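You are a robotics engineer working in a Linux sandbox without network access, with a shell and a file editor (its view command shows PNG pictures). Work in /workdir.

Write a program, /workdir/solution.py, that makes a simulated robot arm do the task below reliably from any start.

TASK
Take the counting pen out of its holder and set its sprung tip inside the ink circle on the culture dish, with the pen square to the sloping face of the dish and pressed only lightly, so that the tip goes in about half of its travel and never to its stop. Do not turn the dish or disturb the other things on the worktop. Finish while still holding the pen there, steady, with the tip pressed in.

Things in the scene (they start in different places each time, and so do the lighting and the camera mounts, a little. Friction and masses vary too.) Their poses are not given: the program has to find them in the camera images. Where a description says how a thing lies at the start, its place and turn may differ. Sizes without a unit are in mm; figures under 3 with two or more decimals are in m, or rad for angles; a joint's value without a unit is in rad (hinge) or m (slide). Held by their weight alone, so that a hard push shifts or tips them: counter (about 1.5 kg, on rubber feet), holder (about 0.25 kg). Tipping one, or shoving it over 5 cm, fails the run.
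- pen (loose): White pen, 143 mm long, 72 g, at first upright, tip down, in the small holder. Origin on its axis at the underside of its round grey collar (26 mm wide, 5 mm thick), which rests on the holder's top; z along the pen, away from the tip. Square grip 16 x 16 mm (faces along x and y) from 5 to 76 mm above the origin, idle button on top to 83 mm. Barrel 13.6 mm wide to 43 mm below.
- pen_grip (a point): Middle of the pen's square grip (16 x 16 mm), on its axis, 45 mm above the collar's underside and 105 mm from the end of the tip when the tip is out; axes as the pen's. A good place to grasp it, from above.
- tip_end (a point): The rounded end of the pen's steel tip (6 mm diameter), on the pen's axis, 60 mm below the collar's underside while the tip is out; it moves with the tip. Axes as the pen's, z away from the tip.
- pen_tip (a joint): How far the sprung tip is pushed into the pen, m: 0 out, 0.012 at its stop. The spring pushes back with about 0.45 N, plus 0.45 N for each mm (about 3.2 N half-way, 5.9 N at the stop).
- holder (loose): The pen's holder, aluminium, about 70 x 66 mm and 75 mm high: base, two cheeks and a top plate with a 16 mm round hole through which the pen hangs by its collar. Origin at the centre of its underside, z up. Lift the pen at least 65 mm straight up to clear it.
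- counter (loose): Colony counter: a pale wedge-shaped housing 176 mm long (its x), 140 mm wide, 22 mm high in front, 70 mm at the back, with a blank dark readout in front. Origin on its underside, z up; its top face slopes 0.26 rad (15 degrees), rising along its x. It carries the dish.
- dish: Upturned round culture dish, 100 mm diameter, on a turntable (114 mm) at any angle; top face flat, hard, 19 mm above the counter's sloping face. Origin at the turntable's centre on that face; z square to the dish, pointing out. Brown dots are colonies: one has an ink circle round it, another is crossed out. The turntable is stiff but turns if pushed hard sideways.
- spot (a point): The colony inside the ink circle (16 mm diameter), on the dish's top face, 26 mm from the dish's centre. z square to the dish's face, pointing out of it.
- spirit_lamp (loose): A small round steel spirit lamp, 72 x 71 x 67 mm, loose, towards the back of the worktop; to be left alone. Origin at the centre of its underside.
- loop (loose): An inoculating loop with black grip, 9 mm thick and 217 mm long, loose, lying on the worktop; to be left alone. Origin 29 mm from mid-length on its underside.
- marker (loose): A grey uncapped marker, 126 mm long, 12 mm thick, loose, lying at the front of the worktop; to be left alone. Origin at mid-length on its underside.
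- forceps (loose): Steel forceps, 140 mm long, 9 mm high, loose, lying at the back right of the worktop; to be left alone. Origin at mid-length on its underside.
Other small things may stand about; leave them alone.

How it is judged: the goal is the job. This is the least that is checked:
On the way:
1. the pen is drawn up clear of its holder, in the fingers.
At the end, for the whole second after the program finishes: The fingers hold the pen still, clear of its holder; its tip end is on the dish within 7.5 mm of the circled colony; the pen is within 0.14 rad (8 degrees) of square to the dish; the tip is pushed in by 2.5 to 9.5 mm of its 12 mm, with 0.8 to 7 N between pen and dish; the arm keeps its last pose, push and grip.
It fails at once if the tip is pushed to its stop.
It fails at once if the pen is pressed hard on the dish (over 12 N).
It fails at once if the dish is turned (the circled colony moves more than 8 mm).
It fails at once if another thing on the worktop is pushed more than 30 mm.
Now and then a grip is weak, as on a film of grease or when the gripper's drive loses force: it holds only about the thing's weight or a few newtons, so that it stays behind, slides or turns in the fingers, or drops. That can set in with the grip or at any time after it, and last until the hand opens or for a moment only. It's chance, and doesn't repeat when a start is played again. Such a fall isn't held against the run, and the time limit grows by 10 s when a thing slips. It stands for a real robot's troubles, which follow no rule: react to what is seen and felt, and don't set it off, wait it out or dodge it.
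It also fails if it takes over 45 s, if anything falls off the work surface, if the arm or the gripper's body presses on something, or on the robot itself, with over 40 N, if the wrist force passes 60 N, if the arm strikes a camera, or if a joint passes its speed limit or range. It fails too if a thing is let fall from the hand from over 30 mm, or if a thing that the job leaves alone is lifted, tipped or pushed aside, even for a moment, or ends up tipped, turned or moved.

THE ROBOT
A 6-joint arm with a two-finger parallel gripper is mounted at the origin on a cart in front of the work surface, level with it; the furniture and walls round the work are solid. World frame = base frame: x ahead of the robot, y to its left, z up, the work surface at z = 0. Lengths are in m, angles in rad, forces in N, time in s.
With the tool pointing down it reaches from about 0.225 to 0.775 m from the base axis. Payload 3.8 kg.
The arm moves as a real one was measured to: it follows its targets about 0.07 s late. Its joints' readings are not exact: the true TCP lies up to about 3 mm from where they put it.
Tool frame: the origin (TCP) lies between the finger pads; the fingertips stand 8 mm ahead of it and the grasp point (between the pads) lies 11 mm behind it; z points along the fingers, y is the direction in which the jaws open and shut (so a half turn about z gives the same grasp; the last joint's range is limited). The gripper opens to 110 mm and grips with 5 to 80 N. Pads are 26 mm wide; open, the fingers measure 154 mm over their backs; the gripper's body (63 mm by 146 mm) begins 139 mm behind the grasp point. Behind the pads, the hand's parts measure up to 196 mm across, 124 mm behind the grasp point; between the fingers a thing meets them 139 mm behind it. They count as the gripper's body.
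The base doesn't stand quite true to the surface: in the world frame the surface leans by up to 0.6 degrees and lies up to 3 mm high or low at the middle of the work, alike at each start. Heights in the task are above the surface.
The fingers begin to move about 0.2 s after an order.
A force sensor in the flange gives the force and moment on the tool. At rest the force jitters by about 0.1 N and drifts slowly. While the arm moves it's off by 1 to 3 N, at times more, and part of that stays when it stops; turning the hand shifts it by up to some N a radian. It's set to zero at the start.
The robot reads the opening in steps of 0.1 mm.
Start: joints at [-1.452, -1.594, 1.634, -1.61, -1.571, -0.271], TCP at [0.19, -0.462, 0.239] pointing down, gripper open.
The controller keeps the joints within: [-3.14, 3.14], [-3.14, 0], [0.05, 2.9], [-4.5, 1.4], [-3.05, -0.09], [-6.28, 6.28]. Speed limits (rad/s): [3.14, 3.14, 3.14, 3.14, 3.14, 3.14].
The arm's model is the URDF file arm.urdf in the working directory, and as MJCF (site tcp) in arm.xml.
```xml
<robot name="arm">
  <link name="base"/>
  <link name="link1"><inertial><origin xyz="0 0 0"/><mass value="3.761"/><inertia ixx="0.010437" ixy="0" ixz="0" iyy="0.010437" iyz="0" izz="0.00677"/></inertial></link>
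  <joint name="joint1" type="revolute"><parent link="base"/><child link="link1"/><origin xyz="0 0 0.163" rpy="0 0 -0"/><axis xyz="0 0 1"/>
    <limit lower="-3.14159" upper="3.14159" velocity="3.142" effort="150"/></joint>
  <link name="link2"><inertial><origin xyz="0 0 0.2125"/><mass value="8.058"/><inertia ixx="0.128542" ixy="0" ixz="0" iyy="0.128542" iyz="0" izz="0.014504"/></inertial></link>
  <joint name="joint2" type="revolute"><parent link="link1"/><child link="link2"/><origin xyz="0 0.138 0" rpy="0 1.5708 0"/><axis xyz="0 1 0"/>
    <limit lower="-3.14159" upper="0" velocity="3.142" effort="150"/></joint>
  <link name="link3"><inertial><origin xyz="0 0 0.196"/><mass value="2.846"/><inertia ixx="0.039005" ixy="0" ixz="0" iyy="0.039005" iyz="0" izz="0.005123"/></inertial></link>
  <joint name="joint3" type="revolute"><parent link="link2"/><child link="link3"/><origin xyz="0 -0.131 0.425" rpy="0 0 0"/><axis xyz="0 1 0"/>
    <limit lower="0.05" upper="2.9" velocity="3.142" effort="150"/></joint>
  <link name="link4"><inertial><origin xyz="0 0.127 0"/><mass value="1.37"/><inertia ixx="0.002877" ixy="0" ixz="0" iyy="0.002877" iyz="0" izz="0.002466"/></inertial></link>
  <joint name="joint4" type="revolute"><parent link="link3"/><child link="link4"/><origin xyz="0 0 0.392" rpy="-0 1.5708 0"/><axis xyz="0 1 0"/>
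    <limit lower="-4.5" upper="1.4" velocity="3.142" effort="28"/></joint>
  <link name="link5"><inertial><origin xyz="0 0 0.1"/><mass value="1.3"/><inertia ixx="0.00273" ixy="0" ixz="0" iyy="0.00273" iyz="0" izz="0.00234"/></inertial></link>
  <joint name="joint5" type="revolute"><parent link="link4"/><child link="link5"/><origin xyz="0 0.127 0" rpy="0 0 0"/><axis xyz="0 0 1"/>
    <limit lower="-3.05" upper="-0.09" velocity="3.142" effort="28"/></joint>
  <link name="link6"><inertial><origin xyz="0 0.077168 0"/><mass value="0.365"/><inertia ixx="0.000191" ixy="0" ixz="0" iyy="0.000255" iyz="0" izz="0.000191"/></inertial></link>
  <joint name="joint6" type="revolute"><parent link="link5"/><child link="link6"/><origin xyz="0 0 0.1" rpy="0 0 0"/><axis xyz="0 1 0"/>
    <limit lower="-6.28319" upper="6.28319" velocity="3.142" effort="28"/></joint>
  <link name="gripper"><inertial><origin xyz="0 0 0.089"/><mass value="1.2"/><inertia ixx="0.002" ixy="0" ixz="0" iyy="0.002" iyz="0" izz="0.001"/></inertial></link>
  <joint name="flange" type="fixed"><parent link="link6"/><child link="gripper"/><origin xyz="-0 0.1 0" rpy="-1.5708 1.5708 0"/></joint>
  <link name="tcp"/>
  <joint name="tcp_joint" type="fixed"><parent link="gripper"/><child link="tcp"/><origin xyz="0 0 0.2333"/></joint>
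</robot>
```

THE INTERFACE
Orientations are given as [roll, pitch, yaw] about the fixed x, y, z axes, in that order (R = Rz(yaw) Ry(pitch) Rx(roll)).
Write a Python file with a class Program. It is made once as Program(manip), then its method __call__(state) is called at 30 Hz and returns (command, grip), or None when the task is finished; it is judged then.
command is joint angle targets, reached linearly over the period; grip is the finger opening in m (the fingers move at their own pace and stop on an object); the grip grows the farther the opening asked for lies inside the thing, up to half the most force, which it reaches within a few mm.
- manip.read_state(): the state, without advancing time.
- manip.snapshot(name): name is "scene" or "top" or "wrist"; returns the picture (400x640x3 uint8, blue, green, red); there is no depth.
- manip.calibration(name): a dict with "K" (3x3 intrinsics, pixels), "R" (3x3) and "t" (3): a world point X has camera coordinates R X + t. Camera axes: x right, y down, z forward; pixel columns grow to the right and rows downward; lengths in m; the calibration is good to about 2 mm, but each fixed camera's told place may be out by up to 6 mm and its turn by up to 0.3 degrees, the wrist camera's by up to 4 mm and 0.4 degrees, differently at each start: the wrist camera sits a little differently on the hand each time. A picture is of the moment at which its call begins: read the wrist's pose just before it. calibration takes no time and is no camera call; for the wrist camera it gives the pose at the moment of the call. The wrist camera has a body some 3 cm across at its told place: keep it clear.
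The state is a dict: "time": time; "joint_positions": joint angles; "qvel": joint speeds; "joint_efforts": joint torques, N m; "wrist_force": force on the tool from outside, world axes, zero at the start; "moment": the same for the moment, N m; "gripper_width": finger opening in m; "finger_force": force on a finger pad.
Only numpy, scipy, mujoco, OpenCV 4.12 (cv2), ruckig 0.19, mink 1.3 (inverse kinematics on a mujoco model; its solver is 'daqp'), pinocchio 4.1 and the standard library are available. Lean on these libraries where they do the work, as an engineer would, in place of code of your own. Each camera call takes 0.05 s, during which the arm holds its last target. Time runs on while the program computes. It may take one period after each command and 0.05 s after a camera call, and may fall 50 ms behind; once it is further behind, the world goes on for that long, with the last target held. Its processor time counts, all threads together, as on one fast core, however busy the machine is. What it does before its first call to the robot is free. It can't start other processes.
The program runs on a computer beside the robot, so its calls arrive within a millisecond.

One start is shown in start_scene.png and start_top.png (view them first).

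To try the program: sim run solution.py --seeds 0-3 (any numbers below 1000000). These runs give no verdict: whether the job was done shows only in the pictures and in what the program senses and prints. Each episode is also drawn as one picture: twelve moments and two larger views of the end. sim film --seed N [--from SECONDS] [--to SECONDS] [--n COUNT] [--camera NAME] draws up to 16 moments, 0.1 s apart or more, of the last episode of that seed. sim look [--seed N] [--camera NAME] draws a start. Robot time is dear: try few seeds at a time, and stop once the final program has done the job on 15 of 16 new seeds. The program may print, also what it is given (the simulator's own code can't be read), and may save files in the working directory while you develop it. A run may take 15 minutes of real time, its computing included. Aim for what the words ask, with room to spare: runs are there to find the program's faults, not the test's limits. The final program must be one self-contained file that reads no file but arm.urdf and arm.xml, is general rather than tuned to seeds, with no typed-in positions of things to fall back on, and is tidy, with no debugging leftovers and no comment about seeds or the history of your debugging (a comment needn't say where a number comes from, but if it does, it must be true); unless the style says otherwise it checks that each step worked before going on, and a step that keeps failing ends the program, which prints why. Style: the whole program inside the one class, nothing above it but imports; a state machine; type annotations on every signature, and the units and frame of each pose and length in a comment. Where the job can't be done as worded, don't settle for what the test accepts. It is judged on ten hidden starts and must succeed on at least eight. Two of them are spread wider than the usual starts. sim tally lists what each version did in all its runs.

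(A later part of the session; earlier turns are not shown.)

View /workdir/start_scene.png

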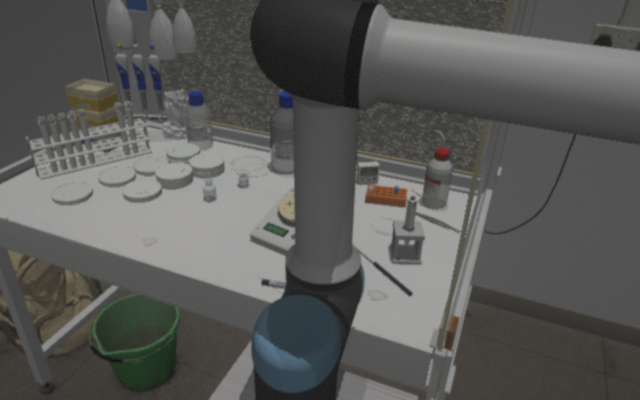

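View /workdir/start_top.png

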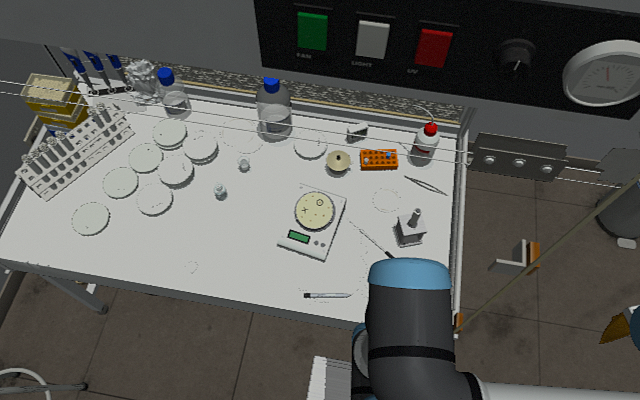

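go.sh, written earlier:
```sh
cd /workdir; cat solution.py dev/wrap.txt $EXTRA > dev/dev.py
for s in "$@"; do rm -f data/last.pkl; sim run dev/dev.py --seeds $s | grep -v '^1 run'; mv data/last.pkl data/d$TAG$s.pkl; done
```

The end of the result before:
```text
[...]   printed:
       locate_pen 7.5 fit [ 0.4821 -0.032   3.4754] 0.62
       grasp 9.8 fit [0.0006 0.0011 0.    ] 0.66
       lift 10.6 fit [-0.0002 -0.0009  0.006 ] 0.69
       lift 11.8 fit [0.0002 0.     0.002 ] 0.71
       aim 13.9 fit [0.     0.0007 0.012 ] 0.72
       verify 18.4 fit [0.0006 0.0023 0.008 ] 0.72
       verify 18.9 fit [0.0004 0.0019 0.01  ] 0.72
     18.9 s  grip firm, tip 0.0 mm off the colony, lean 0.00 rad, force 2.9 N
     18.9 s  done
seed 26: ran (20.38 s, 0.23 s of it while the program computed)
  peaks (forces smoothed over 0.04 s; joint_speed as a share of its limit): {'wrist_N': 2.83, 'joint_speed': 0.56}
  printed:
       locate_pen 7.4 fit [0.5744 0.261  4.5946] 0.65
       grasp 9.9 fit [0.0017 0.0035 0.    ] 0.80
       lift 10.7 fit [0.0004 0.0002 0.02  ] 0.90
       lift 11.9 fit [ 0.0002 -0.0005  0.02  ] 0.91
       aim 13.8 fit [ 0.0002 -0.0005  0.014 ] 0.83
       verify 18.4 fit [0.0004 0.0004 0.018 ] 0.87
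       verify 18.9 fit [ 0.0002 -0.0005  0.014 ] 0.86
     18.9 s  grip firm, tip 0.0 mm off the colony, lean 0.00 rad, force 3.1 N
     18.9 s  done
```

```bash
cd /workdir; cat > dev/ends.py <<'E'
import pickle,sys,cv2,numpy as np
from mont import mont
zs=[]
for s in sys.argv[1:]:
    sh,lg,info=pickle.load(open(f'data/d{s}.pkl','rb'))
    a=[x for x in sh if x['tag'].startswith('aim')]
    for x in (a[-1] if a else sh[-3],sh[-3]):
        im=cv2.resize(x['im'][175:295,290:356],None,fx=3.6,fy=3.6,interpolation=cv2.INTER_CUBIC)
        im=cv2.convertScaleAbs(im,alpha=230/np.percentile(im,99.5)); cv2.putText(im,s+' '+x['tag'],(3,420),0,.5,(255,255,255)); zs.append(im)
    ff=np.array([l['finger_force'] for l in lg]);w=np.array([l['gripper_width'] for l in lg]);t=np.array([l['time'] for l in lg])
    k=(w<.0165)&(w>.008)&(ff<30); 
    print(s,'weak',t[k][[0,-1]].round(2) if k.any() else '',k.sum(),np.median(ff[k]) if k.any() else '')
cv2.imwrite('data/m.png',mont(zs,8))
E
python dev/ends.py 25 15 33 37 4 11 14 26; python dev/lg.py 11 9 9.9 2;python dev/lg.py 11 21.5 23.6 3
```

View /workdir/data/m.png

```text
25 weak  0 
15 weak  0 
33 weak  0 
37 weak  0 
4 weak  0 
11 weak [ 9.56 23.48] 276 19.355729073286057
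14 weak  0 
26 weak  0 
9.06 grasp [1.95 0.27 0.53] [ 0.   -0.    0.02] 0.0450 0.0 0.027
9.12 grasp [ 1.66 -0.2   0.88] [0.   0.01 0.01] 0.0450 0.0 0.006
9.19 grasp [1.89 0.01 1.17] [0.   0.01 0.01] 0.0450 0.0 0.001
9.26 grasp [2.17 0.47 0.94] [-0.    0.02 -0.  ] 0.0402 0.0 0.002
9.32 grasp [1.9  0.08 1.28] [-0.    0.01  0.01] 0.0190 0.0 0.002
9.39 grasp [1.61 0.43 1.58] [-0.03  0.04  0.02] 0.0139 40.0 0.001
9.46 grasp [1.58 0.09 1.69] [-0.05  0.02 -0.01] 0.0139 40.0 0.001
9.53 grasp [1.81 0.01 1.25] [-0.05  0.04  0.01] 0.0139 40.0 0.002
9.59 grasp [1.81 0.1  1.15] [-0.06 -0.02 -0.  ] 0.0149 14.1 0.001
9.71 release [1.85 0.38 1.17] [-0.06 -0.01  0.01] 0.0150 12.7 0.001
9.78 release [1.99 0.48 1.25] [-0.06 -0.01  0.01] 0.0150 12.7 0.002
9.84 release [1.88 0.32 0.89] [-0.06 -0.01  0.  ] 0.0150 12.7 0.002
21.56 press [-0.58  2.52  0.2 ] [-0.09  0.71  0.  ] 0.0145 19.4 0.017
21.66 press [-0.4   3.29 -0.3 ] [-0.1   0.73 -0.  ] 0.0145 19.4 0.017
21.76 press [-0.48  3.28 -0.06] [-0.1   0.73  0.  ] 0.0145 19.4 0.016
21.86 press [-0.77  2.95  0.33] [-0.08  0.75 -0.01] 0.0145 19.4 0.018
21.96 press [-1.15  3.15  0.81] [-0.09  0.75  0.01] 0.0145 19.4 0.017
22.06 press [-0.19  2.92  1.17] [-0.08  0.78  0.  ] 0.0145 19.4 0.019
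22.16 press [-0.27  2.11  1.43] [-0.07  0.78  0.02] 0.0145 19.4 0.018
22.26 press [0.19 2.78 1.39] [-0.09  0.78  0.01] 0.0145 19.4 0.019
22.36 press [-0.47  2.59  2.13] [-0.07  0.79  0.01] 0.0145 19.4 0.017
22.46 press [0.04 2.65 2.36] [-0.09  0.78  0.02] 0.0145 19.4 0.020
22.56 press [-0.33  2.6   2.03] [-0.08  0.77  0.  ] 0.0145 19.4 0.018
22.66 press [-0.38  2.29  2.07] [-0.09  0.76  0.01] 0.0145 19.4 0.018
22.76 press [-0.04  2.86  2.49] [-0.09  0.76  0.01] 0.0145 19.4 0.018
22.86 verify [0.38 2.73 2.33] [-0.09  0.73  0.01] 0.0145 19.4 0.004
22.96 verify [-0.03  2.55  2.5 ] [-0.08  0.76  0.02] 0.0145 19.4 0.001
23.11 verify [-0.02  3.02  2.13] [-0.09  0.78  0.01] 0.0145 19.4 0.003
23.21 verify [-0.05  2.72  2.47] [-0.1   0.77  0.01] 0.0145 19.4 0.001
23.31 verify [-0.04  2.73  2.81] [-0.1   0.77  0.03] 0.0145 19.4 0.002
23.41 verify [-0.3   2.49  2.19] [-0.09  0.76  0.01] 0.0145 19.4 0.001
```

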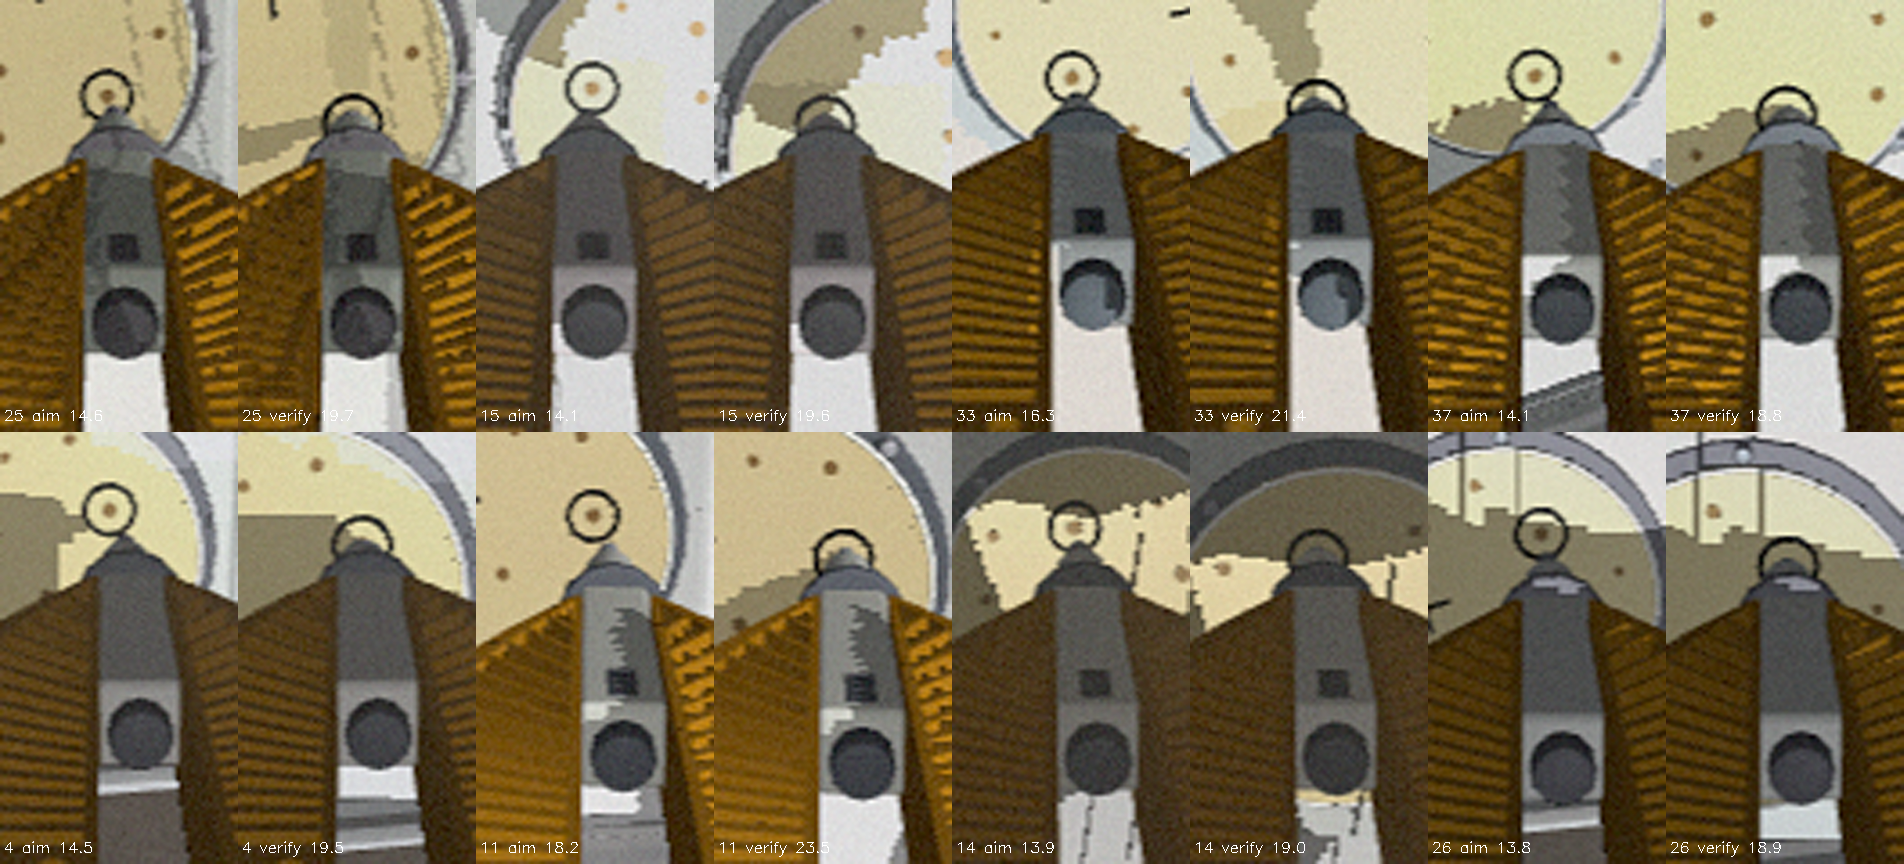

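```bash
cd /workdir; python dev/lg.py 11 13.9 16 3 | cut -d']' -f1,3; cat > dev/t4.py <<'E'
import sys,pickle,time,glob,numpy as np,cv2
sys.path.insert(0,'.')
from solution import *
np.set_printoptions(precision=2,suppress=True,linewidth=200)
p=Program(None)
grid = p.grid(np.arange(.28,.72, 0.002), np.arange(-.16,.58, 0.002), [.075])[:, :, 0]; places=grid.reshape(-1,3)
def shaft(o,i): return np.array([[[0,w*r,z] for z in np.linspace(.015,.07,6) for w in (1,-1)] for r in (o,i)])
def front(): return np.array([[[x,y,z] for y in (-.004,0,.004)] for x,z in ((-.0065,.076),(-.009,.068))])
G=dict(button=p.button_edges(.0018,12),collar=p.collar_edges(.002,1.6,5),shaft=shaft(.0135,.006),front=front(),
  col2=np.array([p.circle(r,.002,np.pi+np.linspace(-1.7,1.7,7)) for r in (.017,.0115)]))
D={}
for f in sys.argv[1:]:
    sh,lg,info=pickle.load(open(f'data/d{f}.pkl','rb')); p.intrinsics=sh[0]['c']['K']; p.camera=info['camera']; L=[]
    for s in sh[1:3]:
        P=p.intrinsics@np.linalg.inv(p.tool_pose(s['q'])@p.camera)[:3]
        away = places - np.linalg.solve(P[:, :3], -P[:, 3]); T=p.pose(Rotation.from_euler("z", np.arctan2(away[:, 1], away[:, 0])[:, None]).as_matrix(),places)
        L.append({k:p.edge_scores(p.brightness(s['im']),P,T,e).reshape(grid.shape[:2]) for k,e in G.items()})
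    D[f]=(L,np.linalg.norm(grid[...,:2]-info['seat'][:2,3],axis=-1))
for W in [(12,10,0,0,0),(12,0,12,0,0),(12,0,12,3,7),(12,0,6,3,7),(12,0,12,0,7),(12,0,12,3,0),(12,0,6,6,4),(8,0,12,6,7)]:
  for dil in (3,):
    o=[]
    for f,(L,d) in D.items():
        t=sum(cv2.dilate(sum(w*l[k] for w,k in zip(W,G))/sum(W),np.ones((dil,dil),np.uint8)) for l in L)/2; t=cv2.GaussianBlur(t,(3,3),0)
        o.append(t[d<.008].max()-t[d>.016].max())
    print(W,np.array(o))
E
python dev/t4.py 20 28 35 25 15 33 37 4 11 14 26
```

```text
13.96 grasp [ 2.01  1.36 -0.05] 0.0450 0.0 0.002
14.06 grasp [1.45 1.29 0.18] 0.0402 0.0 0.001
14.16 grasp [1.32 0.87 0.51] 0.0135 40.0 0.002
14.26 grasp [1.73 0.87 0.53] 0.0135 40.0 0.002
14.36 grasp [1.96 1.26 0.54] 0.0141 24.8 0.001
14.51 lift [1.74 0.71 0.82] 0.0145 19.4 0.002
14.61 lift [ 1.64  1.69 -0.89] 0.0145 19.4 0.028
14.71 lift [ 1.94  0.88 -0.4 ] 0.0145 19.4 0.126
14.81 lift [ 1.37  1.33 -0.71] 0.0145 19.4 0.181
14.91 lift [ 1.66  1.59 -0.48] 0.0145 19.4 0.146
15.01 lift [1.62 0.4  0.12] 0.0145 19.4 0.049
15.11 lift [ 1.98  0.71 -0.42] 0.0145 19.4 0.006
15.21 lift [ 1.75  0.79 -0.44] 0.0145 19.4 0.002
15.36 lift [ 1.87  0.84 -0.55] 0.0145 19.4 0.004
15.46 lift [ 1.11  0.69 -1.34] 0.0145 19.4 0.064
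15.56 lift [ 2.15  0.42 -2.13] 0.0145 19.4 0.188
15.66 lift [ 3.1   1.15 -0.54] 0.0145 19.4 0.314
15.76 lift [ 0.49 -0.59 -0.03] 0.0145 19.4 0.382
15.86 lift [ 1.92 -0.04  0.57] 0.0145 19.4 0.391
15.96 lift [ 2.54  0.64 -0.2 ] 0.0145 19.4 0.361
(12, 10, 0, 0, 0) [ 0.24  0.07  0.11 -0.04  0.06 -0.02  0.15  0.15  0.05  0.14  0.11]
(12, 0, 12, 0, 0) [0.41 0.25 0.04 0.25 0.04 0.03 0.25 0.24 0.34 0.18 0.34]
(12, 0, 12, 3, 7) [0.53 0.4  0.32 0.36 0.33 0.26 0.39 0.44 0.44 0.37 0.52]
(12, 0, 6, 3, 7) [0.57 0.46 0.35 0.38 0.36 0.29 0.47 0.54 0.46 0.42 0.53]
(12, 0, 12, 0, 7) [0.5  0.36 0.27 0.32 0.27 0.22 0.33 0.39 0.42 0.32 0.48]
(12, 0, 12, 3, 0) [0.44 0.32 0.14 0.31 0.14 0.1  0.34 0.32 0.39 0.25 0.41]
(12, 0, 6, 6, 4) [0.52 0.48 0.35 0.39 0.34 0.25 0.51 0.51 0.45 0.41 0.54]
(8, 0, 12, 6, 7) [0.42 0.43 0.35 0.41 0.32 0.25 0.42 0.43 0.47 0.34 0.51]
```

```bash
cd /workdir; PYTHONPATH=dev python - <<'E'
from edlib import *
rep("edges = np.concatenate([self.button_edges(0.0018, 12), self.collar_edges(0.002, 1.6, 5)], axis=1)","edges = np.concatenate([self.button_edges(0.0018, 12), self.flank_edges()], axis=1)")
rep('''    def square_edges(''','''    def flank_edges(self) -> np.ndarray:
        """Coarse edges of the shaded grip and collar, which hold at any turn of the pen."""
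        sides = [[[0, side * y, z] for z in np.linspace(0.020, 0.065, 3) for side in (1, -1)] for y in (0.0135, 0.006)]
        brow = [[[x, y, z] for y in (-0.004, 0, 0.004)] for x, z in ((-0.0065, self.SQUARE_TOP_Z), (-0.009, 0.068))]
        collar = [self.circle(radius, 0.002, np.pi + np.linspace(-1.7, 1.7, 7)) for radius in (0.017, 0.0115)]
        return np.concatenate([sides, brow, collar], axis=1)

    def square_edges(''')
rep('"finger_force"] > 15.0','"finger_force"] > 34.0')
save()
E
cat > dev/inj_drop.txt <<'E'

_Q=Program
class Program(_Q):
    inj=None; t0=None
    def __call__(s,st):
        r=super().__call__(st)
        if r is None: return r
        if s.cur=='carry' and s.t0 is None: s.t0=st['time']+0.3+(s.seat[0,3]*1e4%1)*1.2; print('   inject drop at',s.t0)
        if s.t0 and s.t0<st['time']<s.t0+.5: return r[0],0.0165
        return r
E
cat > dev/inj_look.txt <<'E'
    def aim(s):
        yield from s.look()
        yield from s.move_line(s.at_height(s.tool_pose(s.joints),.3))
        yield from s.survey()
        return None
E
EXTRA="dev/inj_drop.txt dev/inj_look.txt" TAG=drop bash dev/go.sh 20 37 33 26 | grep -v fit
python - <<'E'
import pickle,sys,cv2
sys.path.insert(0,'dev')
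from mont import mont
o=[]
for s in (20,37,33,26):
    sh=pickle.load(open(f'data/ddrop{s}.pkl','rb'))[0]; a=sh[1]['im'];b=sh[-5]['im']
    o+=[b,sh[-4]['im'],cv2.absdiff(a,b)*3]
cv2.imwrite('data/m.png',mont(o,3))
E
```

View /workdir/data/m.png

```text
seed 20: ran (23.95 s, 0.47 s of it while the program computed)
  peaks (forces smoothed over 0.04 s; joint_speed as a share of its limit): {'wrist_N': 2.48, 'joint_speed': 0.56}
  printed:
      9.8 s  the grip is not sound
       inject drop at 16.891700000003276
seed 20 drawn, picture: /workdir/pics/film_19_20.png
seed 37: ran (20.01 s, 0.42 s of it while the program computed)
  peaks (forces smoothed over 0.04 s; joint_speed as a share of its limit): {'wrist_N': 2.49, 'joint_speed': 0.56}
  printed:
       inject drop at 12.283300000002184
seed 37 drawn, picture: /workdir/pics/film_20_37.png
seed 33: ran (30.3 s, 0.43 s of it while the program computed)
  peaks (forces smoothed over 0.04 s; joint_speed as a share of its limit): {'wrist_N': 2.49, 'joint_speed': 0.59}
  printed:
     10.6 s  grip: slipped
     15.7 s  the grip is not sound
       inject drop at 23.241700000001092
seed 33 drawn, picture: /workdir/pics/film_21_33.png
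seed 26: ran (19.9 s, 0.45 s of it while the program computed)
  peaks (forces smoothed over 0.04 s; joint_speed as a share of its limit): {'wrist_N': 2.48, 'joint_speed': 0.56}
  printed:
       inject drop at 13.191700000003275
seed 26 drawn, picture: /workdir/pics/film_22_26.png
```

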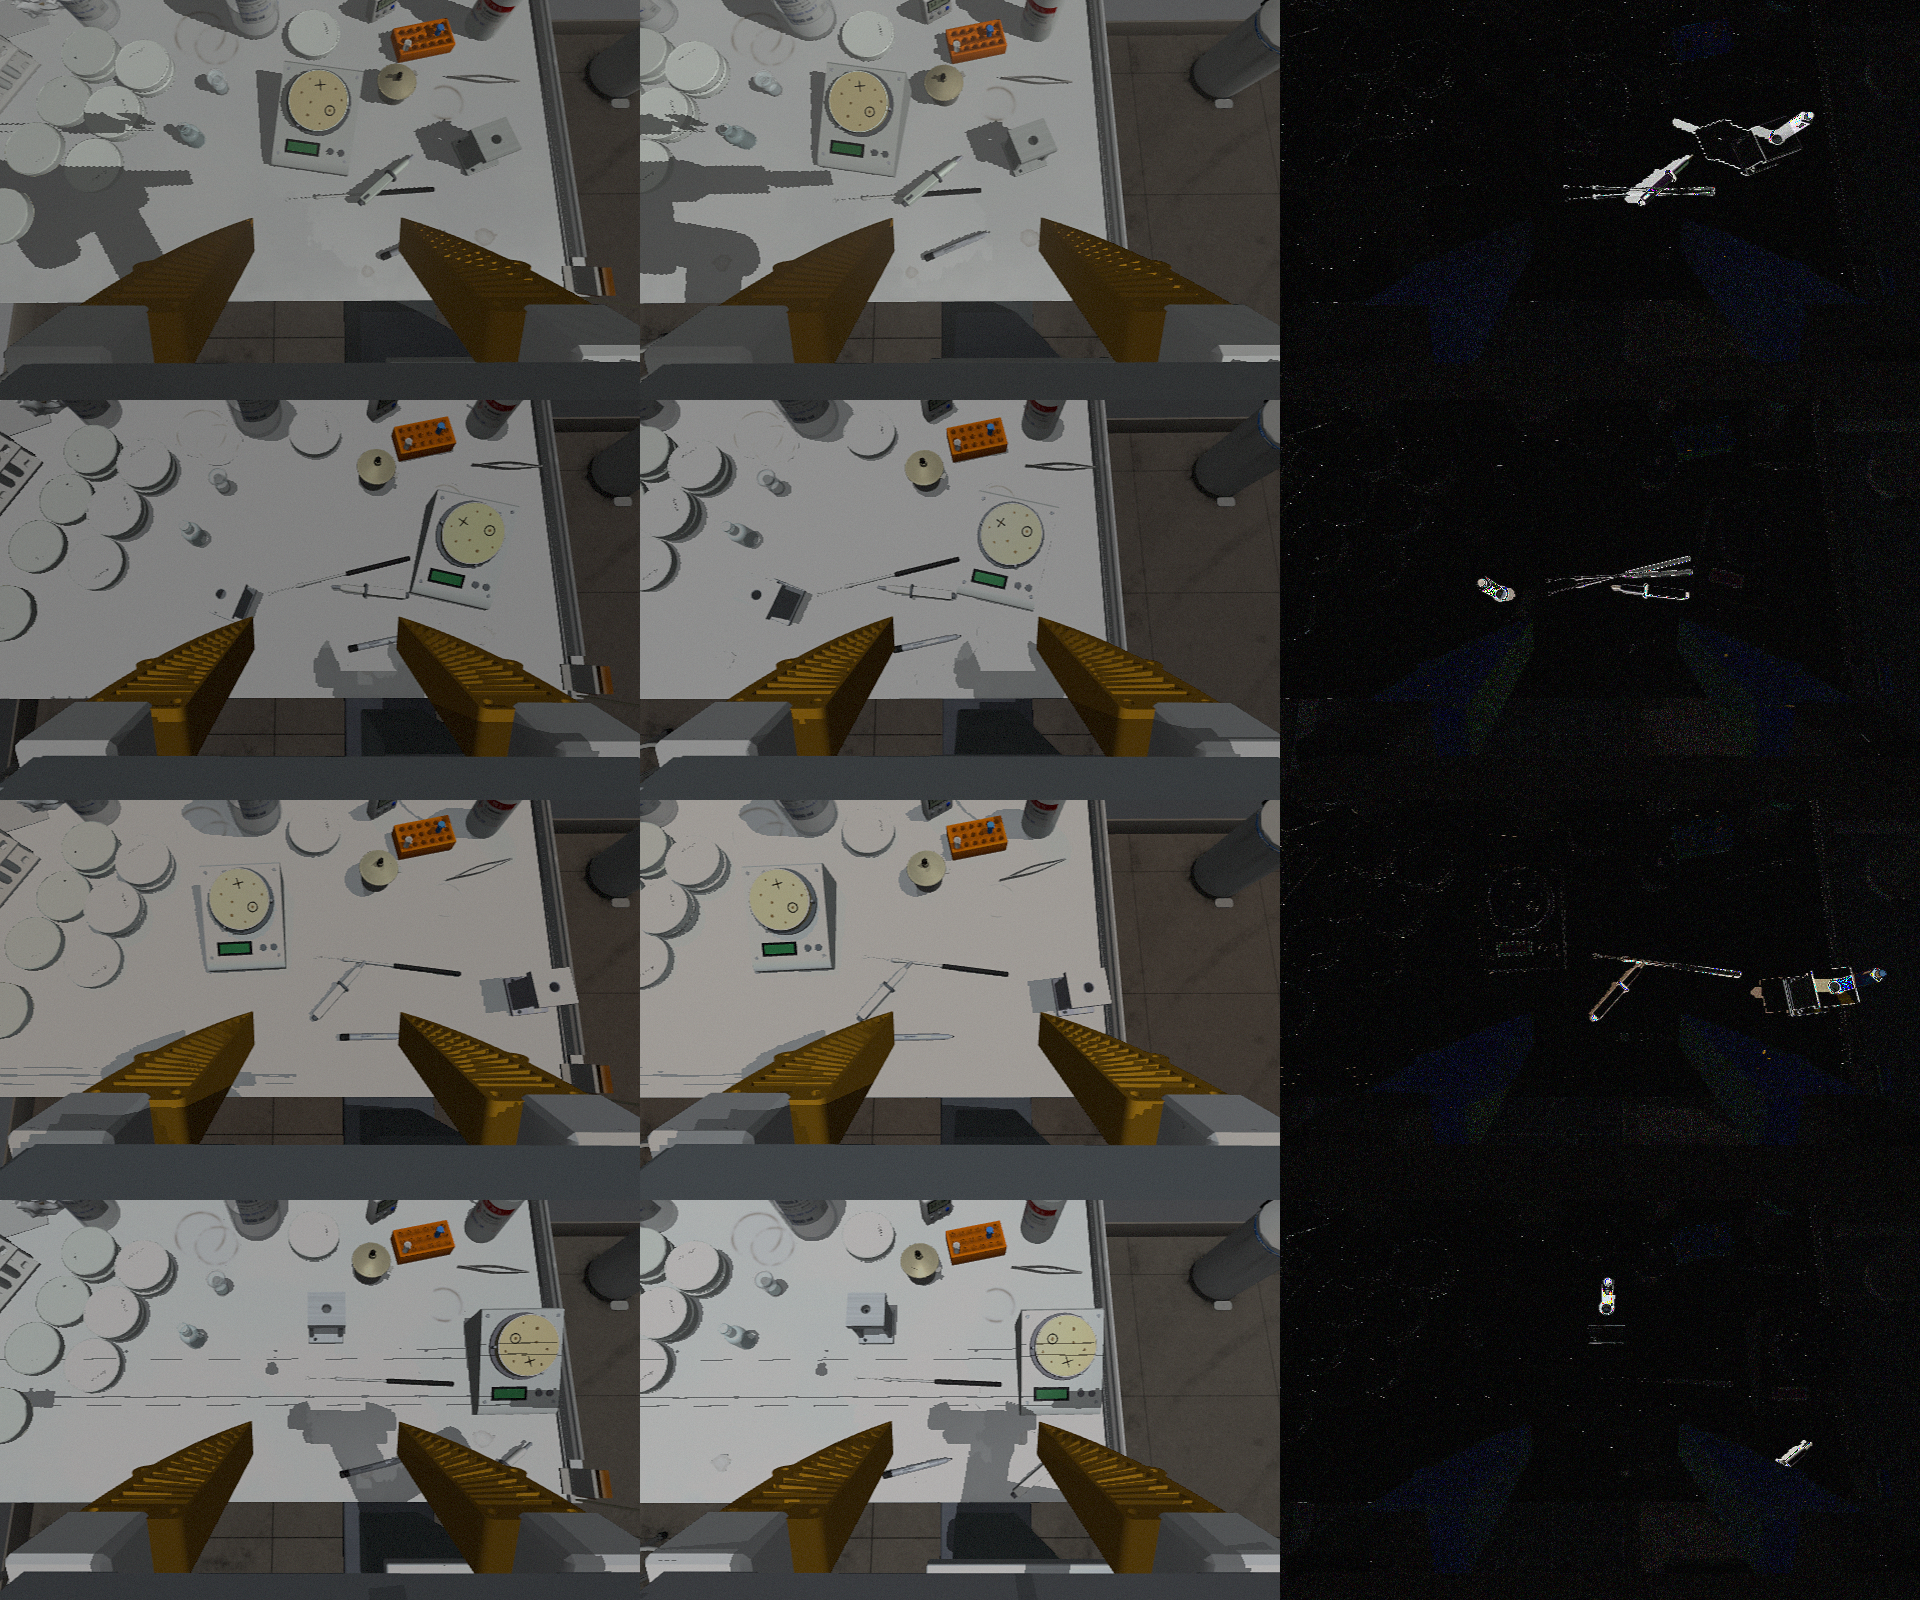

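```bash
cd /workdir; cat > dev/ev.py <<'E'
import pickle,sys,numpy as np
for s in sys.argv[1:]:
    sh,lg,info=pickle.load(open(f'data/d{s}.pkl','rb')); last=None; o=[]
    for l in lg:
        k=(l['cur'],round(l['finger_force']/2)*2)
        if k!=last and l['cur'] not in('enter','calibrate',''): o.append('%.2f %s %.1fN %.1f'%(l['time'],l['cur'],l['finger_force'],l['gripper_width']*1e3))
        last=k
    print(s,' | '.join(o))
E
python dev/ev.py drop20 drop33; python dev/sheet.py drop33;  python dev/lg.py drop33 9.2 12.3 3
```

View /workdir/data/m2.png

```text
drop20 2.82 survey 0.0N 110.0 | 6.03 locate_pen 0.0N 110.0 | 7.54 grasp 0.0N 110.0 | 9.51 grasp 40.0N 13.9 | 9.71 grasp 22.2N 14.2 | 9.74 grasp 17.8N 14.6 | 9.78 grasp 16.8N 14.7 | 9.86 release 16.5N 14.7 | 10.06 release 0.0N 19.6 | 11.19 locate_pen 0.0N 45.0 | 12.24 grasp 0.0N 45.0 | 14.21 grasp 40.0N 13.5 | 14.56 lift 40.0N 13.5 | 16.59 carry 40.0N 13.5 | 17.16 carry 10.1N 15.1 | 17.19 carry 1.6N 15.9 | 17.23 carry 0.0N 16.2 | 18.12 aim 0.0N 0.4
drop33 2.82 survey 0.0N 110.0 | 6.03 locate_pen 0.0N 110.0 | 7.64 grasp 0.0N 110.0 | 9.54 grasp 40.0N 13.9 | 9.89 lift 40.0N 13.9 | 10.71 reseat 40.0N 13.9 | 11.21 release 40.0N 13.9 | 11.41 release 0.0N 18.8 | 12.51 locate_pen 0.0N 45.0 | 13.49 grasp 0.0N 45.0 | 15.39 grasp 40.0N 13.9 | 15.59 grasp 12.1N 15.0 | 15.62 grasp 5.4N 15.5 | 15.66 grasp 4.4N 15.7 | 15.74 release 4.1N 15.7 | 15.94 release 0.0N 20.5 | 17.07 locate_pen 0.0N 45.0 | 18.06 grasp 0.0N 45.0 | 19.96 grasp 40.0N 13.5 | 20.31 lift 40.0N 13.5 | 22.34 carry 40.0N 13.5 | 23.51 carry 10.0N 15.1 | 23.54 carry 2.8N 15.9 | 23.57 carry 0.9N 16.2 | 24.51 aim 0.0N 0.4
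9.24 grasp [-0.44 -1.33 -1.18] [ 0.   -0.    0.02] 0.0450 0.0 0.029
9.34 grasp [-0.11 -1.71 -0.56] [ 0.01 -0.01 -0.  ] 0.0450 0.0 0.002
9.44 grasp [-0.22 -2.01 -0.67] [-0.01 -0.01  0.  ] 0.0402 0.0 0.001
9.54 grasp [-0.23 -1.92  0.07] [0.   0.05 0.01] 0.0139 40.0 0.001
9.64 grasp [ 0.17 -1.84 -0.21] [-0.02 -0.02  0.01] 0.0139 40.0 0.003
9.74 grasp [ 0.18 -1.96 -0.06] [-0.03 -0.01  0.02] 0.0139 40.0 0.002
9.89 lift [ 0.   -1.89 -0.24] [-0.03 -0.02  0.03] 0.0139 40.0 0.002
9.99 lift [ 0.   -1.51 -1.65] [-0.01 -0.01  0.01] 0.0139 40.0 0.031
10.09 lift [-0.52 -1.89 -1.5 ] [ 0.   -0.01  0.02] 0.0139 40.0 0.130
10.19 lift [-0.16 -1.17 -2.37] [-0.01 -0.01  0.01] 0.0139 40.0 0.189
10.29 lift [-0.1  -1.83 -1.76] [-0.01 -0.02  0.02] 0.0139 40.0 0.154
10.39 lift [ 0.77 -1.5  -1.84] [-0.01 -0.01  0.01] 0.0139 40.0 0.055
10.49 lift [ 0.71 -2.26 -1.61] [-0.02 -0.    0.01] 0.0139 40.0 0.004
10.59 lift [ 0.41 -2.61 -1.54] [ 0.   -0.    0.01] 0.0139 40.0 0.001
10.74 reseat [ 0.74 -2.72 -1.6 ] [-0.01 -0.02  0.02] 0.0139 40.0 0.005
10.84 reseat [ 0.1  -2.07 -0.67] [-0.   -0.02  0.01] 0.0139 40.0 0.057
10.94 reseat [ 0.16 -1.59 -0.61] [-0.01 -0.01  0.02] 0.0139 40.0 0.129
11.04 reseat [-0.34 -1.42 -1.23] [-0.18  0.07  0.  ] 0.0139 40.0 0.128
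11.14 reseat [-1.41 -2.03 -1.16] [-0.19  0.09  0.  ] 0.0139 40.0 0.049
11.24 release [-0.75 -2.12 -1.05] [-0.18  0.1   0.02] 0.0139 40.0 0.005
11.34 release [-0.56 -1.34 -0.73] [-0.16  0.12  0.01] 0.0139 40.0 0.002
11.44 release [-0.58 -1.37 -0.18] [-0.04  0.04  0.01] 0.0281 0.0 0.002
11.54 release [-0.21 -1.29 -0.02] [-0.05  0.02  0.02] 0.0429 0.0 0.001
11.64 release [-0.46 -1.49 -0.45] [-0.04  0.04  0.02] 0.0448 0.0 0.001
11.74 release [-0.75 -1.47 -0.54] [-0.04  0.02  0.02] 0.0450 0.0 0.008
11.84 release [-0.95 -2.73 -1.61] [-0.05  0.02  0.02] 0.0450 0.0 0.114
11.94 release [-0.61 -1.98 -1.43] [-0.03  0.04  0.02] 0.0450 0.0 0.332
12.04 release [-0.9  -0.57 -1.95] [-0.05  0.03  0.02] 0.0450 0.0 0.537
12.14 release [-0.88 -2.61 -0.08] [-0.02  0.03  0.01] 0.0450 0.0 0.609
12.24 release [-0.08 -0.56  0.16] [-0.05  0.02  0.01] 0.0450 0.0 0.506
```

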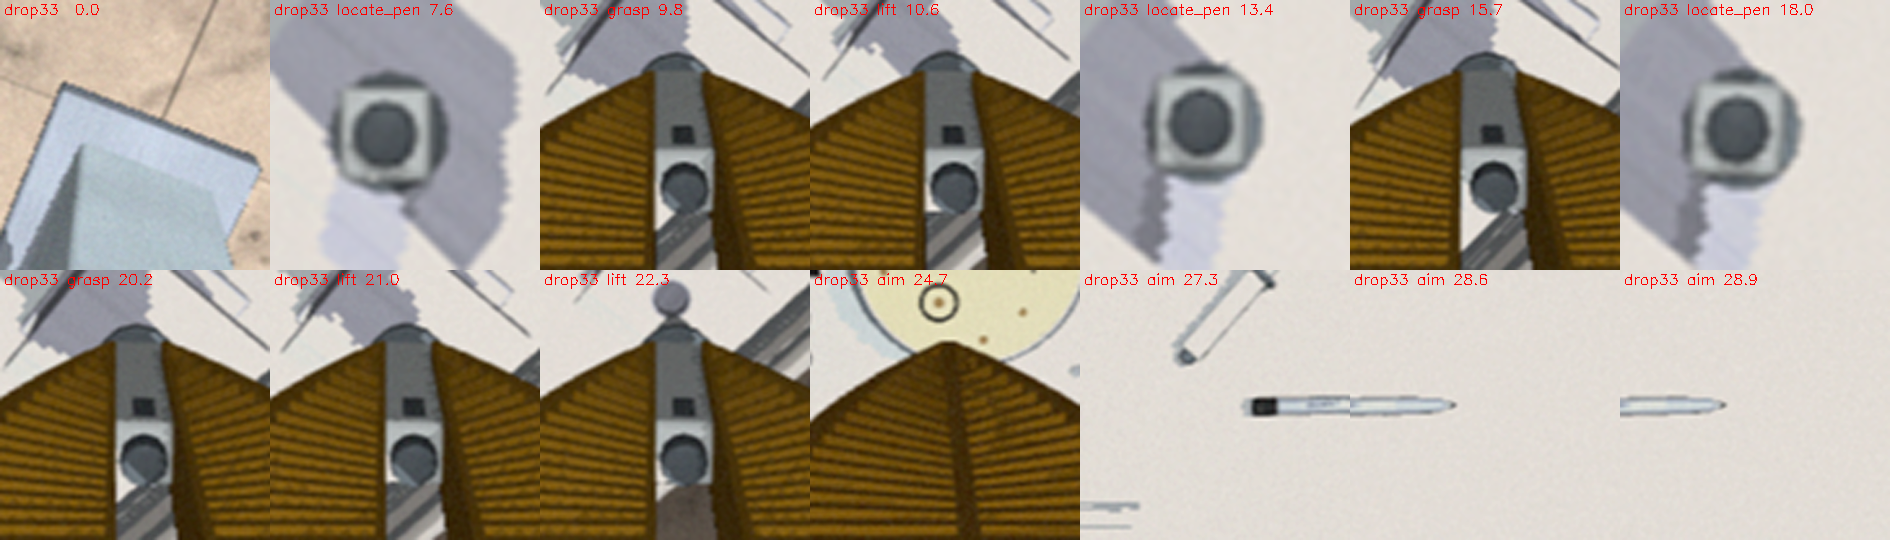

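```bash
cd /workdir; PYTHONPATH=dev python - <<'E'
from edlib import *
between('    def grasp(','    # ------------------------------------------------------------------ sensing','''    def approach(self) -> Steps:
        """Brings the fingers round the pen's square grip, from above."""
        self.opening = self.PEN_OPEN
        self.held = self.held_poses(np.zeros((1, 3)))[0]
        yield from self.move_line(self.at_height(self.over_seat(0.0), self.LOOK_HEIGHT))
        yield from self.move_line(self.over_seat(0.0), speed=0.15)
        return self.grasp

    def grasp(self) -> Steps:
        """Closes the fingers and checks that they have the pen, flat between the pads and at full force."""
        self.opening = 0.0
        yield from self.wait(0.4)
        picture, _ = yield from self.look()
        held, self.button = self.fit_held_pen(picture, upright=True), self.find_button(picture)
        if held is None or self.button is None or abs(self.state["gripper_width"] - self.HELD_WIDTH) > 0.002:
            self.report("the fingers have not got the pen")
            return self.release
        if not self.grip_firm():
            self.report("the grip is weak; gripping again")
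            self.opening = self.PEN_OPEN
            yield from self.wait(0.5)
            return self.grasp
        self.held = held
        return self.lift

    def lift(self) -> Steps:
        """Draws the pen straight up, checking the grip while the holder still guides it and once it is clear."""
        start = self.tool_pose(self.joints)
        for height in (start[2, 3] + 0.020, self.CARRY_HEIGHT):
            yield from self.move_line(self.at_height(start, height), speed=0.15, acceleration=0.5)
            picture, _ = yield from self.look()
            grip = self.check_grip(picture)
            if grip == "empty":
                return self.release
            if grip != "firm":
                return self.reseat
        return self.carry

    def reseat(self) -> Steps:
        """Lowers a badly held pen back into its holder, feeling for the hole if the tip is out of it."""
        if self.tip_place()[2] > self.HOLDER_HEIGHT:
            yield from self.move_line(self.over_seat(0.015 - self.TIP_Z), speed=0.1, acceleration=0.4)
            if (yield from self.creep(np.array([0.0, 0.0, 1.0]), travel=0.030, speed=0.015, free=0.010, force=3.0)):
                self.report("the tip missed the holder's hole; going on with this grip")
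                yield from self.move_line(self.over_seat(0.040 - self.TIP_Z), speed=0.1, acceleration=0.4)
                return self.carry
        yield from self.move_line(self.over_seat(0.006), speed=0.08, acceleration=0.4)
        return self.release

    def release(self) -> Steps:
        """Opens the hand over the holder and rises clear of the pen, to look at it afresh."""
        if self.state["gripper_width"] > self.SQUARE_HALF or not self.candidates or self.button is not None:
            self.candidates.insert(0, self.seat[:3, 3])
        self.opening = self.PEN_OPEN
        yield from self.wait(0.5)
        yield from self.move_line(self.at_height(self.tool_pose(self.joints), self.CARRY_HEIGHT))
        return self.locate_pen

    def carry(self) -> Steps:
        """Brings the pen over the colony, square to the dish."""
        yield from self.move_line(self.over_spot(self.AIM_GAP), acceleration=0.6)
        return self.aim

    def aim(self) -> Steps:
        """Measures the pen and the colony in one picture and lines the tip up just above the dish."""
        view = yield from self.look()
        grip = self.check_grip(view[0])
        if grip == "empty":
            raise RuntimeError("the pen was dropped")
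        spot = self.find_ring(view, self.dish, self.spot, reach=0.015, hidden=0.4)
        if spot is not None:
            self.spot = spot
        elif grip == "firm":
            self.report("ink circle not seen")
            return self.back_off
        # A pen that is sliding out is not raised again: the dish is about to bear it.
        gap = self.PRESS_GAP if grip == "firm" else np.clip(self.tip_gap(), 0.0, self.PRESS_GAP)
        yield from self.move_line(self.over_spot(gap), speed=0.08, acceleration=0.4)
        yield from self.wait(0.2)
        return self.press

    def press(self) -> Steps:
        """Creeps along the dish's normal until the spring pushes back with its half-way force."""
        gap = self.tip_gap()
        # With the tip at the dish already, the sensor's zero takes in some of the push.
        self.press_force = self.HALF_WAY_FORCE - (1.0 if gap < 0.008 else 0.0)
        if (yield from self.creep(self.dish[:3, 2], gap + self.PRESS_TRAVEL, self.PRESS_SPEED,
                                  free=max(0.7 * gap, 0.003), force=self.press_force)):
            return self.verify
        self.report("the tip did not meet the dish")
        return self.back_off

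    def press_on(self) -> Steps:
        """Makes up the push that was lost when the pen slid up in the fingers."""
        if (yield from self.creep(self.dish[:3, 2], self.PRESS_TRAVEL, self.PRESS_SPEED, free=0.0, force=self.press_force)):
            return self.verify
        return self.back_off

    def verify(self) -> Steps:
        """Checks at rest that the pen is held still in the circle, square to the dish and pressed in."""
        normal = self.dish[:3, 2]
        picture, _ = yield from self.look()
        first = self.check_grip(picture)
        forces = []
        for _ in range(8):
            yield
            forces.append(self.state["wrist_force"] @ normal - self.force_zero)
        view = yield from self.look()
        grip = self.check_grip(view[0])
        if grip == "empty":
            raise RuntimeError("the pen was dropped")
        if grip == "slipped":
            return self.verify
        spot = self.find_ring(view, self.dish, self.spot, reach=0.010, hidden=0.6)
        miss = np.inf if spot is None else np.linalg.norm(np.cross(self.tip_place() - spot, normal))
        lean = np.linalg.norm(np.cross((self.tool_pose(self.joints) @ self.held)[:3, 2], normal))
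        force = np.mean(forces)
        self.report(f"tip {miss * 1000:.1f} mm off the colony, lean {lean:.2f} rad, push {force:.1f} N")
        if miss > 0.005 or lean > 0.10:
            return self.back_off
        if force < self.press_force - 1.0 and (first, grip) != ("firm", "firm"):
            return self.press_on
        if abs(force - self.press_force) > 1.4:
            return self.back_off
        self.report("done")
        return None

    def back_off(self) -> Steps:
        """Draws the pen away from the dish to aim again."""
        goal = self.tool_pose(self.joints)
        goal[:3, 3] += self.AIM_GAP * self.dish[:3, 2]
        yield from self.move_line(goal, speed=0.1, acceleration=0.3)
        return self.aim

''')
rep('''                    return self.grasp
                place''','''                    return self.approach
                place''')
rep('''        if self.state["gripper_width"] > self.SQUARE_HALF or not self.candidates or self.button is not None:
            self.candidates.insert(0, self.seat[:3, 3])
''','''        if self.button is not None:  # the pen was seen between the fingers, so this is the right place
            self.candidates.insert(0, self.seat[:3, 3])
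''')
between('    def can_regrip(','    # ------------------------------------------------------------------ vision','''    def check_grip(self, picture: np.ndarray) -> str:
        """Says whether the grip is 'firm', 'weak', 'slipped' or 'empty', and follows a slip in self.held."""
        button = self.find_button(picture)
        if self.state["gripper_width"] < self.SQUARE_HALF:
            grip = "empty"
        elif button is not None and abs(button - self.button) < 0.002:
            grip = "firm" if self.grip_firm() else "weak"
        elif (held := self.fit_held_pen(picture, upright=False)) is None:
            grip = "empty"
        else:
            grip, self.held, self.button = "slipped", held, self.button if button is None else button
        if grip != "firm":
            self.report(f"grip: {grip}")
        return grip

    def tip_place(self) -> np.ndarray:
        """End of the held pen's tip as if it were fully out; m, world."""
        return (self.tool_pose(self.joints) @ self.held @ [0, 0, self.TIP_Z, 1])[:3]

    def tip_gap(self) -> float:
        """Distance (m) of the tip from the dish's face."""
        return float((self.tip_place() - self.spot) @ self.dish[:3, 2])

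''')
between('    def fit_held_pen(','        projection =','''    def find_button(self, picture: np.ndarray) -> float | None:
        """Slide (m) at which the held pen's button appears; any slide or turn in the fingers changes it."""
        slides = np.arange(-0.025, 0.050, 0.0002)
        edges = np.concatenate([self.button_edges(0.0010, 16), self.square_edges(1)], axis=1)
        scores = self.edge_scores(self.brightness(picture), self.intrinsics @ np.linalg.inv(self.camera)[:3],
                                  self.held_poses(np.outer(slides, [0, 1, 0])), edges)
        return float(np.median(slides[scores > 0.9 * scores.max()])) if scores.max() > 0.45 else None

    def fit_held_pen(self, picture: np.ndarray, upright: bool) -> np.ndarray | None:
        """Pose of the pen in the tool frame; upright if its holder keeps it from tilting."""
        brightness = self.brightness(picture)
''')
rep('''reach: float) -> np.ndarray | None:
        """Centre of the ink circle (m, world) on the dish's face, within reach (m) of near."""''','''reach: float, hidden: float) -> np.ndarray | None:
        """Centre of the ink circle (m, world) on the dish, within reach (m) of near; a share may be hidden."""''')
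rep("scores = darkness[:, 5:14].mean(axis=1)","scores = darkness[:, round(hidden * len(spokes)):-3].mean(axis=1)")
rep("dish[:3, 3], self.SPOT_RADIUS + 0.012)","dish[:3, 3], reach=self.SPOT_RADIUS + 0.012, hidden=0.2)")
rep('''so it is zeroed over the first free m of the move.''','''so it is zeroed over the first free m of the move;
        with no free stretch the last zero stands.''')
between('            if len(readings) >= 2 * window:','        return False','''            if free > 0 and len(readings) >= 2 * window:
                self.force_zero = np.mean(readings[:-window][:round(free / step)])
            if len(readings) >= (2 * window if free > 0 else window):
                if np.mean(readings[-window:]) - self.force_zero + lead >= force:
                    return True
''')
rep('''    LAST_REGRIP = 24.0  # s; any later, a trip back to the holder would not fit in the time allowed
''','')
rep('MAX_TRIES = 4','MAX_TRIES = 5')
rep('PRESS_FORCE = 3.15','HALF_WAY_FORCE = 3.15')
rep('''        self.may_regrip = True
''','''        self.press_force = self.HALF_WAY_FORCE  # N above force_zero
''')
rep('''        self.dish = np.eye(4)''','''        self.button: float | None = None  # m, as find_button gave it when self.held was measured
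        self.dish = np.eye(4)''')
rep('AIM_GAP = 0.040','AIM_GAP = 0.030')
rep('''    PRESS_GAP = 0.018
''','''    PRESS_GAP = 0.018  # m, likewise
    PRESS_TRAVEL = 0.060  # m past the touch; a slipping pen slides up until its collar meets the fingertips
''')
rep("(np.array([0.34, 0.27, 0.33]), np.array([0.34, 0.10, 0.33]))","np.array([[0.25, 0.19, 0.33], [0.34, 0.29, 0.33], [0.34, 0.09, 0.33]])")
rep("from two viewpoints","from several viewpoints")
save()
E
cat > dev/t5.py <<'E'
import sys,pickle,time,glob,numpy as np,cv2
sys.path.insert(0,'.')
from solution import Program
np.set_printoptions(precision=1,suppress=True,linewidth=200)
src=open('solution.py').read().replace("return centres[np.argmax(scores)] if","self.sc=scores.max(); return centres[np.argmax(scores)] if").replace("return float(np.median(slides","self.bs=scores.max(); return float(np.median(slides")
exec(src)
for f in sys.argv[1:]:
    sh,lg,info=pickle.load(open(f'data/d{f}.pkl','rb'))
    p=Program(None); p.intrinsics=sh[0]['c']['K']; p.camera=info['camera']
    V=lambda s:(s['im'],p.intrinsics@np.linalg.inv(p.tool_pose(s['q'])@p.camera)[:3])
    o=[]
    sv=[s for s in sh if s['tag'].startswith('survey')][:3]
    d,sp=p.find_dish([V(s) for s in sv]); o.append('survey %.2f %s'%(p.sc,(sp-info['spot'])@d[:3,:3]*1e3))
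    for s in sh[:-3]:
        k=(s['tag'].split()+[''])[0]
        if k in('grasp','lift','aim','verify'):
            b=p.find_button(s['im']); o.append('%s %s(%.2f)'%(k[0],None if b is None else '%.1f'%(b*1e3),p.bs))
        if k in('aim','verify'):
            r=p.find_ring(V(s),info['dish'],info['spot'],.015 if k=='aim' else .01,.4 if k=='aim' else .6); o.append('ring %.2f %s'%(p.sc,None if r is None else ((r-info['spot'])@d[:3,:2]*1e3)))
    print(f,*o)
E
python dev/t5.py 20 28 35 25 15 33 37 4 11 14 26 drop33
for s in $(seq 50 109); do sim look --seed $s --camera wrist; done | awk '{print $2}' > data/wl.txt
python - <<'E'
import sys,pickle,numpy as np,cv2
sys.path.insert(0,'.')
from solution import *
np.set_printoptions(precision=1,suppress=True,linewidth=200)
s=pickle.load(open('data/d20.pkl','rb'))[0][0]
p=Program(None);p.intrinsics=s['c']['K'];p.camera=np.linalg.inv(p.pose(s['c']['R'],s['c']['t'])@p.tool_pose(s['q']));p.state={'gripper_width':.11055}
o=[]
for f in open('data/wl.txt').read().split():
    c=p.fit_camera(cv2.imread(f))
    if c is None: print('fail',f)
    else: o.append((c-p.camera)[:3,3]*1e3)
o=np.array(o);print(len(o),o.mean(0),o.std(0),abs(o).max(0))
E
```

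```text
20 survey 0.51 [ 0.   2.4 -0. ] g 0.2(0.80) l 0.3(0.80) g -0.0(0.79) l -0.1(0.79) l 0.1(0.75) a -0.0(0.80) ring 0.84 [-0.3  0.6] v -0.0(0.78) ring 1.00 [0.2 0.4]
28 survey 0.71 [1.2 0.6 0. ] g 1.0(0.87) l 1.0(0.89) l 1.0(0.88) a 1.0(0.87) ring 1.04 [0.3 0.3] v 1.0(0.87) ring 1.49 [-0.6  0.4]
35 survey 0.69 [ 0.   0.1 -0. ] g 0.8(0.90) l 0.1(0.90) g 0.7(0.90)
25 survey 0.65 [1.8 2.4 0. ] g 2.5(0.73) l 2.0(0.82) l 2.2(0.76) a 1.8(0.88) ring 1.03 [0. 0.] v 1.7(0.88) ring 1.27 [0.  0.2] v 1.7(0.88) ring 1.26 [0.  0.2]
15 survey 0.56 [-2.1  0.  -0. ] g 2.1(0.92) l 2.2(0.92) l 2.2(0.92) a 2.2(0.93) ring 0.83 [-0.6  0. ] v 2.1(0.93) ring 0.89 [0.4 0.6] v 2.2(0.93) ring 0.89 [0.  0.6]
33 survey 0.70 [1.2 0.9 0. ] g 1.4(0.90) l 1.3(0.87) l 1.4(0.87) a 1.2(0.94) ring 1.03 [0. 0.] v 1.2(0.96) ring 1.56 [0.8 0.2] v 1.2(0.96) ring 1.58 [0.8 0.2]
37 survey 0.62 [ 3.9 -2.4 -0. ] g 3.2(0.94) l 3.2(0.96) l 3.3(0.95) a 3.4(0.96) ring 1.15 [0.3 0.6] v 3.2(0.95) ring 1.55 [-0.2  0.8] v 3.2(0.94) ring 1.57 [-0.2  0.8]
4 survey 0.55 [ 3.9 -0.9 -0. ] g 2.8(0.92) l 2.7(0.92) l 2.8(0.92) a 2.4(0.90) ring 0.83 [-0.9 -0. ] v 2.7(0.92) ring 1.03 [0.2 0.6] v 2.7(0.91) ring 1.01 [0.2 0.8]
11 survey 0.69 [ 3.3 -2.4  0. ] g 5.1(0.90) g 5.0(0.87) l 5.0(0.88) l 4.9(0.85) a 5.2(0.91) ring 1.03 [-0. -0.] v 2.2(0.91) ring 1.36 [-0.8  0.6] v 2.2(0.92) ring 1.49 [-0.6  0.6]
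14 survey 0.57 [ 0.6  0.7 -0. ] g 0.8(0.74) l 0.8(0.78) l 0.6(0.80) a 1.1(0.83) ring 0.78 [ 0.  -0.3] v 1.1(0.85) ring 0.79 [0.2 0.4] v 1.1(0.84) ring 0.80 [0.2 0.4]
26 survey 0.56 [ 2.9  0.4 -0. ] g 1.2(0.92) l 1.2(0.91) l 1.2(0.93) a 0.6(0.89) ring 0.97 [-0.6 -0. ] v 1.0(0.92) ring 1.11 [0. 0.] v 1.0(0.92) ring 1.15 [0.  0.2]
drop33 survey 0.70 [0.1 0.5 0.4] g 0.9(0.88) l 1.2(0.86) g 1.5(0.91) g -0.3(0.83) l 0.1(0.77) l -0.1(0.81) a None(0.27) ring 1.19 [-0.3 -1.2] a None(0.04) ring 0.80 [0.3 0.3] a None(0.01) ring 0.77 [-1.2  0.9]
60 [-0.1 -1.4  1.4] [1.5 1.4 1.4] [3.4 4.2 4.3]
```

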